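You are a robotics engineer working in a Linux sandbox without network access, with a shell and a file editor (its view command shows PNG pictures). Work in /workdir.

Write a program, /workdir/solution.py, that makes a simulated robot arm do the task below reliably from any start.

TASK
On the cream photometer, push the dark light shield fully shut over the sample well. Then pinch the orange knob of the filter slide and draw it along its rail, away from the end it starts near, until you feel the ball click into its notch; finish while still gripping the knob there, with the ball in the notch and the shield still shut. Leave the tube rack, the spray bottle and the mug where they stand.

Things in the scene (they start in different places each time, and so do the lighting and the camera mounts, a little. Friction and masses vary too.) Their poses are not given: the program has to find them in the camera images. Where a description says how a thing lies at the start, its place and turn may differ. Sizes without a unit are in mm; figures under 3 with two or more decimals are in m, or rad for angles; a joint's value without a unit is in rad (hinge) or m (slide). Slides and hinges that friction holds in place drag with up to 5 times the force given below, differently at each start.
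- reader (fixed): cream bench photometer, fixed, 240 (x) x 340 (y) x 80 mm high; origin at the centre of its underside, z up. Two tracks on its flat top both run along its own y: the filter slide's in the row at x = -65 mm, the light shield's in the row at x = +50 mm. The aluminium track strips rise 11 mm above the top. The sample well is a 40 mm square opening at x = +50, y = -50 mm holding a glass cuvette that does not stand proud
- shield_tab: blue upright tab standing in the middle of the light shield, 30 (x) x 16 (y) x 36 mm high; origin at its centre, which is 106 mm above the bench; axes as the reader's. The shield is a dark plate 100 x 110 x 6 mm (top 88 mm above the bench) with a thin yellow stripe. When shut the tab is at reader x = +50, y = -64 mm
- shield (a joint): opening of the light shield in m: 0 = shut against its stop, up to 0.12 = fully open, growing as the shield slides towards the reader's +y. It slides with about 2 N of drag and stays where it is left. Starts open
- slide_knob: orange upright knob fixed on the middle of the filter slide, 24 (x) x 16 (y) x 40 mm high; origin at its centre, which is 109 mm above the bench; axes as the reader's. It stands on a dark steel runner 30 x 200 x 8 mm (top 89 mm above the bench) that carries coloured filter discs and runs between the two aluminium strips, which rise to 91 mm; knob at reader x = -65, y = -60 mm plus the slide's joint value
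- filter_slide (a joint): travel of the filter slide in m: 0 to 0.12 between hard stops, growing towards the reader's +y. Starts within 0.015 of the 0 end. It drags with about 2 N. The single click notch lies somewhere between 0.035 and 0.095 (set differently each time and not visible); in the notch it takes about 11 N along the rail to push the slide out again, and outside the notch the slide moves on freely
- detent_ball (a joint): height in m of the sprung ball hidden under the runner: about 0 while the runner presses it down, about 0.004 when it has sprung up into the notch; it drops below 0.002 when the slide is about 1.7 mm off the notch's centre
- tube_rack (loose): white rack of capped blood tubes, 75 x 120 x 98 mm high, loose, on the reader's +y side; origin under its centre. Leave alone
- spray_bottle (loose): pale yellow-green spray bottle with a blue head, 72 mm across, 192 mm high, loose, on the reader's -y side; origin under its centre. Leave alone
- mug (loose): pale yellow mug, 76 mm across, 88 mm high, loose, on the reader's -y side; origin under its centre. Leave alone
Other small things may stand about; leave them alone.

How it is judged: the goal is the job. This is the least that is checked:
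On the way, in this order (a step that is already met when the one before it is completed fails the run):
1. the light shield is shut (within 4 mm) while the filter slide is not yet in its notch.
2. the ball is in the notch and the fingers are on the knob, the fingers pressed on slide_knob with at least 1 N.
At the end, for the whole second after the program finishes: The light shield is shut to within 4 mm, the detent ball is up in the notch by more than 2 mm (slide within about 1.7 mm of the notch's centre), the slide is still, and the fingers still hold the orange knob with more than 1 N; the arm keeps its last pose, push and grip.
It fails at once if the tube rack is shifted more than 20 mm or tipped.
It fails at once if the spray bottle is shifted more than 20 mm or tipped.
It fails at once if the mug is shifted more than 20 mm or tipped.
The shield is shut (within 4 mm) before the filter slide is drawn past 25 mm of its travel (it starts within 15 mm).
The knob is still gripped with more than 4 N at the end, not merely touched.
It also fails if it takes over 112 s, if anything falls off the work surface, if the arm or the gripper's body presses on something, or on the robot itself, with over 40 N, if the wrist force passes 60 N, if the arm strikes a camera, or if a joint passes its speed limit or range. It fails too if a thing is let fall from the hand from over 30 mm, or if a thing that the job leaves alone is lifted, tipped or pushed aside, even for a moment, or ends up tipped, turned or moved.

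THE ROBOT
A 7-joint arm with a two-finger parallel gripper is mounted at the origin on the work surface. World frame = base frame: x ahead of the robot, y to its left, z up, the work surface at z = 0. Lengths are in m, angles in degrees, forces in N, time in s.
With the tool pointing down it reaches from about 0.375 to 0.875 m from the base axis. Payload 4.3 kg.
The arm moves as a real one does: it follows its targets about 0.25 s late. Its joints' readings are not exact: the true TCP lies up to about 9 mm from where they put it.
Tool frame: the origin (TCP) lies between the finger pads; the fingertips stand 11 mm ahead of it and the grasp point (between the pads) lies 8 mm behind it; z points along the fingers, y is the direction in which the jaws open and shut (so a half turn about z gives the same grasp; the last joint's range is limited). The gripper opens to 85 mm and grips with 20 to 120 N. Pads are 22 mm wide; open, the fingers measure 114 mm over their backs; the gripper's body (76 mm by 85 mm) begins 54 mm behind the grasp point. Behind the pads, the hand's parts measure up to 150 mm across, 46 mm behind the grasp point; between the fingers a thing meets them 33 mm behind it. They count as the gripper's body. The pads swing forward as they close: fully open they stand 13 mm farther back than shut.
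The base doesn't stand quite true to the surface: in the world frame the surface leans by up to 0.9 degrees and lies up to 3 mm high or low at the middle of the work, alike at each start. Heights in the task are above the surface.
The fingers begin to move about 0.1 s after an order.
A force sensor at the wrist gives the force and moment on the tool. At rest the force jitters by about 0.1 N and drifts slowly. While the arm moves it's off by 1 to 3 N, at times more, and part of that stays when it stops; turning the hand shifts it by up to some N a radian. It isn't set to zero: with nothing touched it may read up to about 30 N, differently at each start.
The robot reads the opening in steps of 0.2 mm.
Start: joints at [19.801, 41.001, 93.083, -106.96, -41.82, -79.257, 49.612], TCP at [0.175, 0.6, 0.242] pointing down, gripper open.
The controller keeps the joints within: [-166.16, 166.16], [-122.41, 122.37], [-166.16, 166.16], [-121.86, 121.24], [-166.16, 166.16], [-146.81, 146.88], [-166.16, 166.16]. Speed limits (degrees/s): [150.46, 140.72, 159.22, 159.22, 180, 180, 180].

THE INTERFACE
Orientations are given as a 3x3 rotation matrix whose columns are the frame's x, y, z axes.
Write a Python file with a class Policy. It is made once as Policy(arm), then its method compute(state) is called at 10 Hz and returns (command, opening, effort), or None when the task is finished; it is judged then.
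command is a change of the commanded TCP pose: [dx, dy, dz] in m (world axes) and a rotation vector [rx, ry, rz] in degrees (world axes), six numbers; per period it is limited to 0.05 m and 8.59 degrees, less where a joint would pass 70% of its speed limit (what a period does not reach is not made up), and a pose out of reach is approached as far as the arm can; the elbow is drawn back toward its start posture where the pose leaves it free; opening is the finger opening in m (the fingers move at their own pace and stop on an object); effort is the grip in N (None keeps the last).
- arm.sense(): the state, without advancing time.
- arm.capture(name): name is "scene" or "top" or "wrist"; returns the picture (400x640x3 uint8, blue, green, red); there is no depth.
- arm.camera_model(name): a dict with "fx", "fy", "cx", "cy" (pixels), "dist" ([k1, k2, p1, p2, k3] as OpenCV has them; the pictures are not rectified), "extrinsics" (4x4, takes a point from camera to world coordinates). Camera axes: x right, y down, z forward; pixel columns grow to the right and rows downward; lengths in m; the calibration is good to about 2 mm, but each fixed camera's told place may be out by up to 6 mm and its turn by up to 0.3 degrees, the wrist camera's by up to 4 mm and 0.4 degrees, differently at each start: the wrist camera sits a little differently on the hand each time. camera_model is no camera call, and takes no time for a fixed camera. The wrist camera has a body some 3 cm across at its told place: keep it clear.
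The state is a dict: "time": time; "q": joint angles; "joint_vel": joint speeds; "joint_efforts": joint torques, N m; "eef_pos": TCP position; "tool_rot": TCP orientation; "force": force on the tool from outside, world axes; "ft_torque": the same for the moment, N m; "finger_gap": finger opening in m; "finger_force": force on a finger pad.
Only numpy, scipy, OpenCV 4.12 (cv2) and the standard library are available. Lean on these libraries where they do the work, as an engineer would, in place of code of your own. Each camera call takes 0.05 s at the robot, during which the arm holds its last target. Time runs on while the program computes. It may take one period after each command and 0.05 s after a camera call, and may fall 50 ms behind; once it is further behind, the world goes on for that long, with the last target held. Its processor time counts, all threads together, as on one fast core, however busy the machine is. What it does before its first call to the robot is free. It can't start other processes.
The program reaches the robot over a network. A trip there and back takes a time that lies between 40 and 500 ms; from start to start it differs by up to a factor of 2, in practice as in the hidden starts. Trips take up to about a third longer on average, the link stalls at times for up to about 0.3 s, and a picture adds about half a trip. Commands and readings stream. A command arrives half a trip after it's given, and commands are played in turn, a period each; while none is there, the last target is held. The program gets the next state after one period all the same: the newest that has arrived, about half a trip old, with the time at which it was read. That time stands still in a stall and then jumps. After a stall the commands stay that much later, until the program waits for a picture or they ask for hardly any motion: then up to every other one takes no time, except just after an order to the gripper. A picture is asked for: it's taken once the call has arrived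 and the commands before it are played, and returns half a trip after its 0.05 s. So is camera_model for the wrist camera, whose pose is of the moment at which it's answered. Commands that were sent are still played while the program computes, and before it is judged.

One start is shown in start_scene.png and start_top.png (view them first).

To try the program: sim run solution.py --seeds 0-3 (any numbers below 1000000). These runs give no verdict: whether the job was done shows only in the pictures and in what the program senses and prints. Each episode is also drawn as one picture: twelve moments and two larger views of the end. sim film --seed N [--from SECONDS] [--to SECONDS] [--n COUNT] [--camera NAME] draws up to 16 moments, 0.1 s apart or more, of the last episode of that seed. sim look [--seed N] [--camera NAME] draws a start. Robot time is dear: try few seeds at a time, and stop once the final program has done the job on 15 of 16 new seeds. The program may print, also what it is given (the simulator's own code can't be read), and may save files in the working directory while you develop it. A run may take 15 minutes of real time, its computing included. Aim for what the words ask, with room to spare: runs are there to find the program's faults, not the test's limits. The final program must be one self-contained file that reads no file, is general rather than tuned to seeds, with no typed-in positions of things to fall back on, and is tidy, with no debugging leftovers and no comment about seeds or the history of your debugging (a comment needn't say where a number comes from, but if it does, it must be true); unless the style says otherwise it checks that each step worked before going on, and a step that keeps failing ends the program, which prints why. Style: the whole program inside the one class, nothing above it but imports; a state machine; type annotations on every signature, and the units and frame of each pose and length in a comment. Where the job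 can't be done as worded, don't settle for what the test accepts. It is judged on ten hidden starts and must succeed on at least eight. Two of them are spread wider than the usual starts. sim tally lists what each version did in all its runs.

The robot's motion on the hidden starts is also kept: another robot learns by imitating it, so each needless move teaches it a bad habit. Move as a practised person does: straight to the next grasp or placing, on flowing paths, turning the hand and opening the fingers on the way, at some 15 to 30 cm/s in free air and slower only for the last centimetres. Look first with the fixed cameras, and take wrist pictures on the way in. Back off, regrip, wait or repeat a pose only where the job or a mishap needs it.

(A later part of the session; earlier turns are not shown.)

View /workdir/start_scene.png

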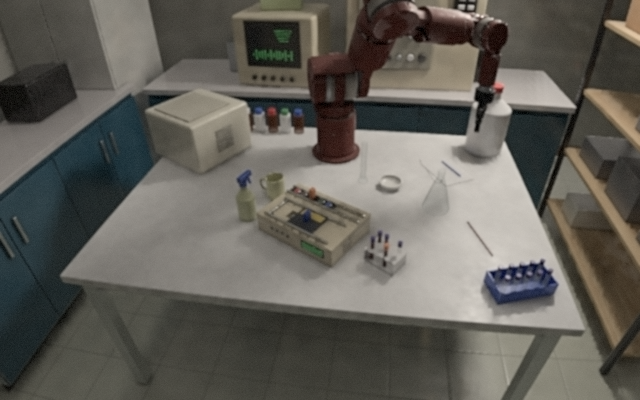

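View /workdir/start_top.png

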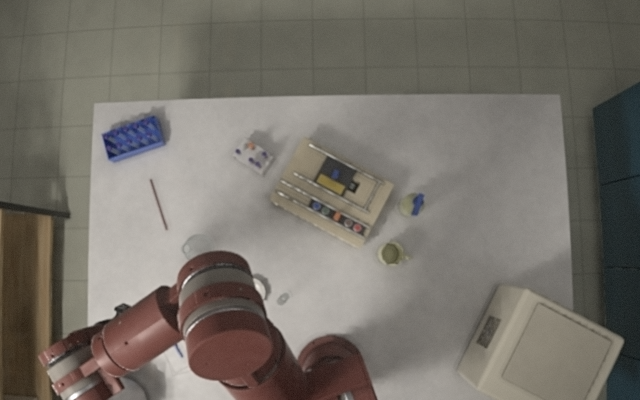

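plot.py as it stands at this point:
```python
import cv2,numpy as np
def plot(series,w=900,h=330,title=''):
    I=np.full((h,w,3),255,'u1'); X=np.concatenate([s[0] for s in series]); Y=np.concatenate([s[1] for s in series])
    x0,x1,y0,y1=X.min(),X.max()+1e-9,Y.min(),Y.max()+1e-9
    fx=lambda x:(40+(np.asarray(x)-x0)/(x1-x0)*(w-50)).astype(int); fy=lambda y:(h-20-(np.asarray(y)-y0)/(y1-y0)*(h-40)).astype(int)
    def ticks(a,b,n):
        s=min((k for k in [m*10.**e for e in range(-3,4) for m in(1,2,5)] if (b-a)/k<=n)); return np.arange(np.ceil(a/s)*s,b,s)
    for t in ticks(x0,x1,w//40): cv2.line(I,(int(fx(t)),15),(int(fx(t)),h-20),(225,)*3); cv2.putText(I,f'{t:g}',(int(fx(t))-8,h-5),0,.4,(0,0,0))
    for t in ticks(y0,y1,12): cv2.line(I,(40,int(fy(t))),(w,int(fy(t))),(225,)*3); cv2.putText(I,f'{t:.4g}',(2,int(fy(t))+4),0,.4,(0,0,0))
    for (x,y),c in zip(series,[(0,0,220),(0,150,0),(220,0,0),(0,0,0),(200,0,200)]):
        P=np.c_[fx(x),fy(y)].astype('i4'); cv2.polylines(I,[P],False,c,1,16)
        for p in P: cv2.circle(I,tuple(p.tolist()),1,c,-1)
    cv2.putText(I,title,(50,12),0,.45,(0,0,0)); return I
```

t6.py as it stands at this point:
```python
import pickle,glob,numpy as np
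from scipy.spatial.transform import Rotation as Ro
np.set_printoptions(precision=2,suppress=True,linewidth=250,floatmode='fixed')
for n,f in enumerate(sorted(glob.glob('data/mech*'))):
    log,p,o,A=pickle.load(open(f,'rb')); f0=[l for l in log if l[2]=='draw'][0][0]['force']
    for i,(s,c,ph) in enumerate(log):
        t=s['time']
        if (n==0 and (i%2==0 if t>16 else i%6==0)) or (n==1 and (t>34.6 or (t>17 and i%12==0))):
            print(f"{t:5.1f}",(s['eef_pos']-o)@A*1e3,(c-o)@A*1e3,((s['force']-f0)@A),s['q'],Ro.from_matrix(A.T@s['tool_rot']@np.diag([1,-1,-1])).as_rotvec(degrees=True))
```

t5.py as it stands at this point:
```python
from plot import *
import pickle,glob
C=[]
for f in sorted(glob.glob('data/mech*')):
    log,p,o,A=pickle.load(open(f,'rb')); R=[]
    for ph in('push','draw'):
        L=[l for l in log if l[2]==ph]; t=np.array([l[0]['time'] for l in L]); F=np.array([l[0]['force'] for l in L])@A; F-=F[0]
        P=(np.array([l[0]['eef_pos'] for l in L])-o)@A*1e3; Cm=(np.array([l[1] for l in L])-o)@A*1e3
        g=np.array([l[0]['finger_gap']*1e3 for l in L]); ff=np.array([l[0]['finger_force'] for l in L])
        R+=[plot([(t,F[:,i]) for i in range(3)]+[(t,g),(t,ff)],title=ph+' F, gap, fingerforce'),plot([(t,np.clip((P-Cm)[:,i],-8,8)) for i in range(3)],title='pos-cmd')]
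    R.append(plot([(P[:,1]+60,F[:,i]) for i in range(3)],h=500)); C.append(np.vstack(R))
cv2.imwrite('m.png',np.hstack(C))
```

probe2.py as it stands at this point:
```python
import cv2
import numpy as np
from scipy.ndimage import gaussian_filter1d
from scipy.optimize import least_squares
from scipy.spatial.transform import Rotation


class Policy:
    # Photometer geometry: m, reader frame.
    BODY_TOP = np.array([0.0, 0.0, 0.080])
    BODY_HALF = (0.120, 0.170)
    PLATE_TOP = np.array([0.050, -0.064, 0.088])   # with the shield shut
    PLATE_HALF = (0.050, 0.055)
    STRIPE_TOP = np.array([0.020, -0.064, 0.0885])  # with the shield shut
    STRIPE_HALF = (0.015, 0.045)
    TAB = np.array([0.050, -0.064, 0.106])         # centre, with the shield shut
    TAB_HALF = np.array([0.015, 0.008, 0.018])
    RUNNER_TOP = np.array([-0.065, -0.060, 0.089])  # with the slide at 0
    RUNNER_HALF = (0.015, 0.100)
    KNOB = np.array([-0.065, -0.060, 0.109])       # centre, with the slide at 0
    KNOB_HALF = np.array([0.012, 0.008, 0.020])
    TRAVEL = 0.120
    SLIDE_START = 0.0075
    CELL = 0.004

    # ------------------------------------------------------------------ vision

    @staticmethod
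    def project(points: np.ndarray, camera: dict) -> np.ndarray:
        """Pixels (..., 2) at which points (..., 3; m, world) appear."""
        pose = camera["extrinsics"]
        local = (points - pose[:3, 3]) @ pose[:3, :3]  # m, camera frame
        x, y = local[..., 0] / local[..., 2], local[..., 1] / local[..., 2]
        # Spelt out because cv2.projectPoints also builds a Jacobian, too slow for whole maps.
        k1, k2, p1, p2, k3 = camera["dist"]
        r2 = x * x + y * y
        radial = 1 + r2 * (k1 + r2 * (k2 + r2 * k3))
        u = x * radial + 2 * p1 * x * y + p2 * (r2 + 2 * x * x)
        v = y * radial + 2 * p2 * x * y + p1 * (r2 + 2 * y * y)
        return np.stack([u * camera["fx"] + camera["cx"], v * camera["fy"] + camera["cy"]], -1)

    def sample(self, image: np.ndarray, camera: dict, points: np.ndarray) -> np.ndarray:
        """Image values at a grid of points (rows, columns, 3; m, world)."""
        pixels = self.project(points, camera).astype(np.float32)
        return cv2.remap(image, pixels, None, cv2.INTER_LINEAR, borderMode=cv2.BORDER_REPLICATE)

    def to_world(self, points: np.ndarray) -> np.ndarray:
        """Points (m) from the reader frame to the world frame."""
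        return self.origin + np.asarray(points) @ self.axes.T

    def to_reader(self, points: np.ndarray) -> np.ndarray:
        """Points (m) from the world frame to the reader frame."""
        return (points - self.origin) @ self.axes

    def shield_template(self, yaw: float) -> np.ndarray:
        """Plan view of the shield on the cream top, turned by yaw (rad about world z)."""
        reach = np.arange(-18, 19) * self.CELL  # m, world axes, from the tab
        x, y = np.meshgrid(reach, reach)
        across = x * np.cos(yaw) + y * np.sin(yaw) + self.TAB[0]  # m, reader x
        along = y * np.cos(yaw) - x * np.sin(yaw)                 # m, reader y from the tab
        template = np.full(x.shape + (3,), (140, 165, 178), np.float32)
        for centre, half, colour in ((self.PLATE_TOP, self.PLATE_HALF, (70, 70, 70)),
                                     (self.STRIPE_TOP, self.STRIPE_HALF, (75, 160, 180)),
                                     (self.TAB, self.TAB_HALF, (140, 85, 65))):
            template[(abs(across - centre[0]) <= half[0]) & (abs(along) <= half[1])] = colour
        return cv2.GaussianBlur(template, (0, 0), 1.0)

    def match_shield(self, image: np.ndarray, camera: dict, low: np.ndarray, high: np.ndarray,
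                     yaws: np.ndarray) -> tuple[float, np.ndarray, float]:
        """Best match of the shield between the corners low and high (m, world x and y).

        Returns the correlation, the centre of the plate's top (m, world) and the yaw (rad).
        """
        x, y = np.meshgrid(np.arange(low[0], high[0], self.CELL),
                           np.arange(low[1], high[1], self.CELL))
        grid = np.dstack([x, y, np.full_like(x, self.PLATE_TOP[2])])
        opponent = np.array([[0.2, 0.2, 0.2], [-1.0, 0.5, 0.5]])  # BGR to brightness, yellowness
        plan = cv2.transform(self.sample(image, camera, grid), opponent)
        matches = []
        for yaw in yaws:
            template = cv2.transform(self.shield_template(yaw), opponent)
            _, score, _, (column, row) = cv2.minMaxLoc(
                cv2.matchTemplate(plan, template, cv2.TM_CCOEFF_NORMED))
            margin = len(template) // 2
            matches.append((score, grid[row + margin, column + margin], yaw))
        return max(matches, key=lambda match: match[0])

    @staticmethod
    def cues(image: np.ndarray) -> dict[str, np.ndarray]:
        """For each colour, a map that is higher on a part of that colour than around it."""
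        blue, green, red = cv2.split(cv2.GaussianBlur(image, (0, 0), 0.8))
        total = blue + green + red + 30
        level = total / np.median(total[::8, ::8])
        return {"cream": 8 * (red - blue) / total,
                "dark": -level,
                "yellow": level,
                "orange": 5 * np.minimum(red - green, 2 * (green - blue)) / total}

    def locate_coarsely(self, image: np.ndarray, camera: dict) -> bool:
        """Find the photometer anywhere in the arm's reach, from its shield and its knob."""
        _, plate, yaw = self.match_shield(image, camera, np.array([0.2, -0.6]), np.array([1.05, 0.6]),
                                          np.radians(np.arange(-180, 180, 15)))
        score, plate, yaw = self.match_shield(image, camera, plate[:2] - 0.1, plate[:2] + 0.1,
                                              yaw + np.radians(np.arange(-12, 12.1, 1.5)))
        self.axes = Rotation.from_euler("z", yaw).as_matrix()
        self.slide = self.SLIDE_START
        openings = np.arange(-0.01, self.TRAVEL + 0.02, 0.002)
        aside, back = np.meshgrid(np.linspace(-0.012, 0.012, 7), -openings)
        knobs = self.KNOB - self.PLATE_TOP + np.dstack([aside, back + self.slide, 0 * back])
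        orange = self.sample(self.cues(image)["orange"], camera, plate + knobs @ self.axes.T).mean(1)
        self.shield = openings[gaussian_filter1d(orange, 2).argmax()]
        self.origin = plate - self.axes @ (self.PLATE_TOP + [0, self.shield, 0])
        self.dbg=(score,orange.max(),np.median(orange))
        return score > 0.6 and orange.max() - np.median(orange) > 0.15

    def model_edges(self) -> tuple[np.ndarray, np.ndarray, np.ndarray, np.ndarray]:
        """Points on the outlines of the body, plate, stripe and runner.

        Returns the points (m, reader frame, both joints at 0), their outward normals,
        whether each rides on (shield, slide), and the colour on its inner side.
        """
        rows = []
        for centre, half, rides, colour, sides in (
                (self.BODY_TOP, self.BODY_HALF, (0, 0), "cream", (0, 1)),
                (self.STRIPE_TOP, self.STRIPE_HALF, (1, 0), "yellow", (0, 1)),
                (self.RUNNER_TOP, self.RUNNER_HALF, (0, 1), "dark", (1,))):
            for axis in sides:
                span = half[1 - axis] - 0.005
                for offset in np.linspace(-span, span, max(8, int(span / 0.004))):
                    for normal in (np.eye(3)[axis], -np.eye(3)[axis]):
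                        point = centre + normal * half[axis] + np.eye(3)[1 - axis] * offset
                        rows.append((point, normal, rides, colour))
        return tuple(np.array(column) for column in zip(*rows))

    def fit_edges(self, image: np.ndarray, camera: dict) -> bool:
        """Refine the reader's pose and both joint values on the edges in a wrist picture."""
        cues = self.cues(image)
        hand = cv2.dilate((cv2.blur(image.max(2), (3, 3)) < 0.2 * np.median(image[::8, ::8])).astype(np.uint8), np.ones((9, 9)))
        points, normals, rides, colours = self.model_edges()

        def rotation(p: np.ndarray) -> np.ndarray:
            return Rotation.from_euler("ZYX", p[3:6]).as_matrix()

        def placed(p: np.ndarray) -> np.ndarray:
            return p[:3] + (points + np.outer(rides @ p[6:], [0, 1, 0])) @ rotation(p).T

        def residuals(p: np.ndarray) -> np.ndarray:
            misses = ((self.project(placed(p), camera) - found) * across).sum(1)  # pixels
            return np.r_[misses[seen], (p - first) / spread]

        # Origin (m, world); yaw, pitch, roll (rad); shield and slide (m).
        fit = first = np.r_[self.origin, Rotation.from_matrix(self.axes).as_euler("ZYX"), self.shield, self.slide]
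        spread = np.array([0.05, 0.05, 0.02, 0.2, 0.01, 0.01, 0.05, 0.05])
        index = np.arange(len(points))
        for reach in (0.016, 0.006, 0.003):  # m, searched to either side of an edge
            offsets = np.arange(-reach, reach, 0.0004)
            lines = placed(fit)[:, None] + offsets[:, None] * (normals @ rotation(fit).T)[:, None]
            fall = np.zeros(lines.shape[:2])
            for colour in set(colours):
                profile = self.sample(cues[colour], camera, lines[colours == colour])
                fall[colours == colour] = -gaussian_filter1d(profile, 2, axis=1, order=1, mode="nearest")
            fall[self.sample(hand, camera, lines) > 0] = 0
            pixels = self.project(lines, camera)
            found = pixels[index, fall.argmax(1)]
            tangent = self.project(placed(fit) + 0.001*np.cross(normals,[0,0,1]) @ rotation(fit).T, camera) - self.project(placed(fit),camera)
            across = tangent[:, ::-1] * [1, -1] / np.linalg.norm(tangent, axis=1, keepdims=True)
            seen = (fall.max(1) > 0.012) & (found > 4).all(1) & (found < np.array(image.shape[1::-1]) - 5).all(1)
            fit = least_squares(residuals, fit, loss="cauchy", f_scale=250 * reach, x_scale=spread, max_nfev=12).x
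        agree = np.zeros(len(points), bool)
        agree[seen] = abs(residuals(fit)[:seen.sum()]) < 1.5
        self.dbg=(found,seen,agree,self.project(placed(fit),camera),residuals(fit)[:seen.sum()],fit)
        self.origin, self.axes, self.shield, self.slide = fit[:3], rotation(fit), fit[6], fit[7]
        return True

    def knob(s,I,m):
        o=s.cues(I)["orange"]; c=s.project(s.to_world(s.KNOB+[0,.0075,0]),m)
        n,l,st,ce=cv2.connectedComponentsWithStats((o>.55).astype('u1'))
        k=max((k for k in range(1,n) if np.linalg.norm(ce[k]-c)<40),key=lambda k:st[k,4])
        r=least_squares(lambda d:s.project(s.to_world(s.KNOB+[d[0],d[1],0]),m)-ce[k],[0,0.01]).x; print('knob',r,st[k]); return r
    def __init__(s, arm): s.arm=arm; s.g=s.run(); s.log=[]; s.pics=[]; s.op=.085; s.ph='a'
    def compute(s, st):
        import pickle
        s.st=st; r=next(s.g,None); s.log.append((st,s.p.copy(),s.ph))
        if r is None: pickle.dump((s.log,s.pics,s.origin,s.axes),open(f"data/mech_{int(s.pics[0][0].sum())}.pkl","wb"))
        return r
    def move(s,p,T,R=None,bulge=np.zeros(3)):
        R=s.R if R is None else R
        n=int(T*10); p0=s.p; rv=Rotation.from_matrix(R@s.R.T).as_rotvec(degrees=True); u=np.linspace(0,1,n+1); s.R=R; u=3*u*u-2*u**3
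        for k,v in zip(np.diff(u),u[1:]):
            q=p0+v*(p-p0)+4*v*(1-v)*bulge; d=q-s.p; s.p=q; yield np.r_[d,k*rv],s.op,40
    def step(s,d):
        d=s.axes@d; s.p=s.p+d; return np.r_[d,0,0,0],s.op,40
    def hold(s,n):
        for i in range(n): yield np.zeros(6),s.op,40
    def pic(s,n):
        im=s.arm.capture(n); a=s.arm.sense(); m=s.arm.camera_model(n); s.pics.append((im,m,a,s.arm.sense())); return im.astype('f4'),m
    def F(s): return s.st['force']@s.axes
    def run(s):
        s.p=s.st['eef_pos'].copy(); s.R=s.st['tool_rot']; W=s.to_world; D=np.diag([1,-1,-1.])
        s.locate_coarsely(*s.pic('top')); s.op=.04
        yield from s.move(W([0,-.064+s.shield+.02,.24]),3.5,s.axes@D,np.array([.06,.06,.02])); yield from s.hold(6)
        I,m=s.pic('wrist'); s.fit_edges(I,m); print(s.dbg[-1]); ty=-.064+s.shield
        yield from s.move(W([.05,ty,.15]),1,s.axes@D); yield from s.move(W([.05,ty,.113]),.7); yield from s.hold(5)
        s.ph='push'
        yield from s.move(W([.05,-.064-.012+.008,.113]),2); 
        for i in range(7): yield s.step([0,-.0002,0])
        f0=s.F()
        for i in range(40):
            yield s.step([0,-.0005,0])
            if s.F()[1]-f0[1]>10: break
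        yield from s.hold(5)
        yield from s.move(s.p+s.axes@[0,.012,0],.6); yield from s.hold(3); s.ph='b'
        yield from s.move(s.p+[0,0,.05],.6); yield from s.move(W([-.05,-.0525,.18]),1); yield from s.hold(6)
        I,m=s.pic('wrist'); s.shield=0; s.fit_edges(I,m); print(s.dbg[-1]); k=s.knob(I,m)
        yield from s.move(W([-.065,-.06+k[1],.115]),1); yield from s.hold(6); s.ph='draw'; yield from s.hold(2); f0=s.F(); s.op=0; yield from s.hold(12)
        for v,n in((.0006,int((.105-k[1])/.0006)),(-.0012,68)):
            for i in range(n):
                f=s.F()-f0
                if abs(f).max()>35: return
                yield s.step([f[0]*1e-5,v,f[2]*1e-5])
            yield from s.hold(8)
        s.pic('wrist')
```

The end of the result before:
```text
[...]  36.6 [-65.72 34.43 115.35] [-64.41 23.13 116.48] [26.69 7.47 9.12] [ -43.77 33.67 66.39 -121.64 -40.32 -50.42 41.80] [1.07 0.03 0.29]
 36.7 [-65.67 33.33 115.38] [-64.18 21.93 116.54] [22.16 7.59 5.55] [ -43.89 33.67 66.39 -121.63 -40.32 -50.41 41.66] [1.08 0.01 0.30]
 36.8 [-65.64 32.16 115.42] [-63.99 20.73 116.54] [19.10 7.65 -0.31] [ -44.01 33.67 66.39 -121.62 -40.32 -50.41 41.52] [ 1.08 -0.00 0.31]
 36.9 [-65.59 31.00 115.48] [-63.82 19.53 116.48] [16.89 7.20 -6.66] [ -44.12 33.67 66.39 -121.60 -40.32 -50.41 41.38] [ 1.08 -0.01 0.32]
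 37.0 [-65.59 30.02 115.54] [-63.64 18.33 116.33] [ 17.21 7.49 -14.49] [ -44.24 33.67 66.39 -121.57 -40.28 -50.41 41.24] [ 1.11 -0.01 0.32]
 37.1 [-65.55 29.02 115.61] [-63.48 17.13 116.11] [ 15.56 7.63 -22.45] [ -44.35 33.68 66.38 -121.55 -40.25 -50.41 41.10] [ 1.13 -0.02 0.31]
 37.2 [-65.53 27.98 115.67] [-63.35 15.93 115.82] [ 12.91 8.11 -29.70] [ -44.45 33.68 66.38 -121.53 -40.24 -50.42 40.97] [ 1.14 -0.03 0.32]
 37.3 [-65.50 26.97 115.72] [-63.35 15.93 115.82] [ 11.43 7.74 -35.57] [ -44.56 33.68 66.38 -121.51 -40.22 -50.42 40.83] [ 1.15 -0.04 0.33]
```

```bash
cd /workdir; cat > t6.py <<'E'
from plot import *
import pickle,glob
C=[]
for n,f in enumerate(sorted(glob.glob('data/mech*'))):
    log,p,o,A=pickle.load(open(f,'rb')); L=[l[0] for l in log if l[0]['time']>(14,16.5)[n]]
    G=lambda k:np.array([s[k] for s in L]); t=G('time'); E=G('joint_efforts'); V=G('joint_vel')
    C.append(np.vstack([plot([(t,E[:,j]-np.median(E[:,j])),(t,np.clip(V[:,j]*3,-8,8))],h=260,title=f'j{j+1} {np.median(E[:,j]):.1f}') for j in range(6)]+[plot([(t,((G('force')-L[0]['force'])@A)[:,i]) for i in range(3)],h=260)]))
cv2.imwrite('m.png',np.hstack(C))
E
python3 t6.py
```

View /workdir/m.png

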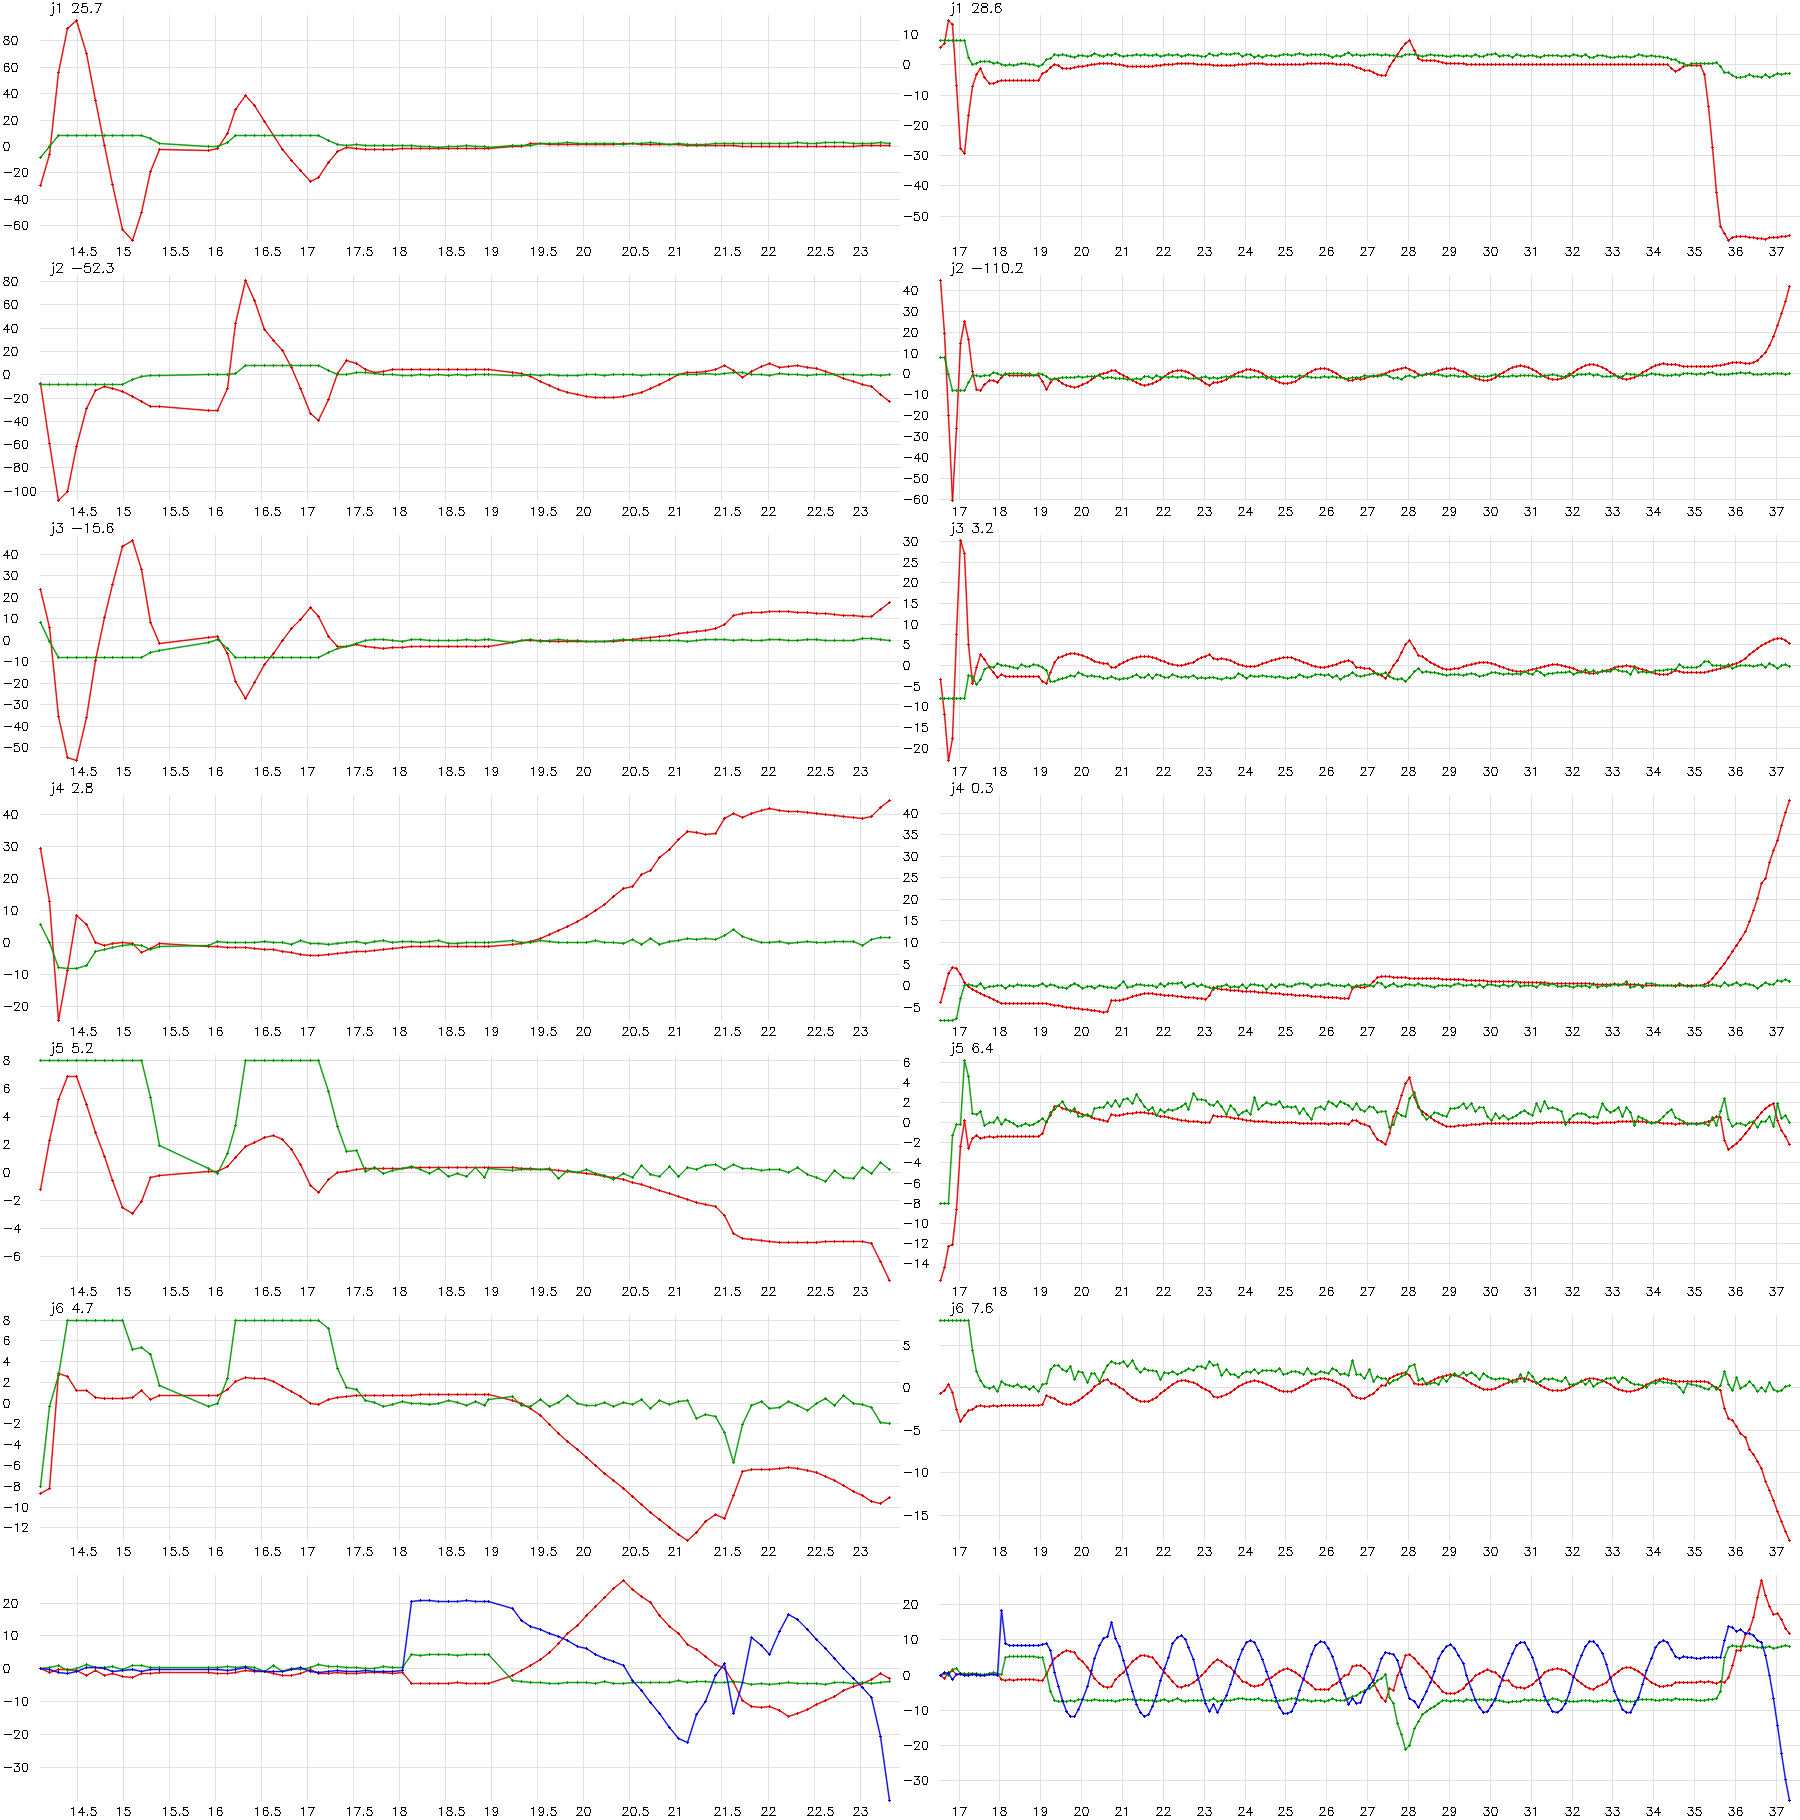

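```bash
cd /workdir; mkdir -p old; mv data/mech* old/; python3 - <<'E'
s=open('probe2.py').read()
s=s.replace("s.op,40","s.op,20")
s=s.replace("s.op=0; yield from s.hold(12)","""s.op=.02
        for o in (.02,.0166,.0163,.0161,.016,.0159,.0158,.0157,.0156,.0155,.0154,.0153,.0152,.0151,.015,.0148,.0146):
            s.op=o; yield from s.hold(6); print(o,s.st['finger_gap'],s.st['finger_force'],s.F()-f0)
            if s.st['finger_force']>8: break""")
s=s.replace("((.0006,int((.105-k[1])/.0006)),(-.0012,68))","((.0012,int((.105-k[1])/.0012)),(-.0012,68))").replace("f[0]*1e-5,v,f[2]*1e-5","0,v,0").replace(">35: return",">48: return")
open('probe2.py','w').write(s)
E
sim run probe2.py --seeds 2; python3 t5.py
```

View /workdir/m.png

```text
seed 2: ran (41.01 s, 0.25 s of it while the program computed)
  peaks (forces smoothed over 0.04 s; joint_speed as a share of its limit): {'wrist_N': 32.32, 'joint_speed': 0.39}
  printed:
    [ 0.49723089  0.06249545  0.00150076 -0.06839086 -0.01249791 -0.0100923
      0.09353112  0.00421087]
    [ 0.49724296  0.06343614  0.00054729 -0.06651415 -0.01206956 -0.00655415
      0.00108677  0.00432908]
    knob [-0.00318792  0.00584101] [ 299  215   29   49 1094]
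    0.02 0.019936 0.0 [0.03032231 0.52032165 0.08894499]
    0.0166 0.016554 0.43444535695016384 [ 0.19437303 -0.40240542  1.08435574]
    0.0163 0.016375999999999998 2.125406563282013 [ 0.37781707 -3.65447223  2.50585293]
    0.0161 0.016198 2.2729602456092834 [ 0.43250983 -4.0524053   2.87600302]
    0.016 0.01602 3.1238503754138947 [ 0.08046993 -3.93036477  3.32963117]
    0.0159 0.01602 4.991465695202351 [ 0.11321286 -4.18024322  4.00603731]
    0.0158 0.01602 7.022174522280693 [-0.02563832 -3.90310858  4.9192034 ]
    0.0157 0.015842 9.189529493451118 [-0.14448305 -4.22980183  5.83492552]
seed 2 drawn, picture: /workdir/pics/film_8_2.png
1 run
```

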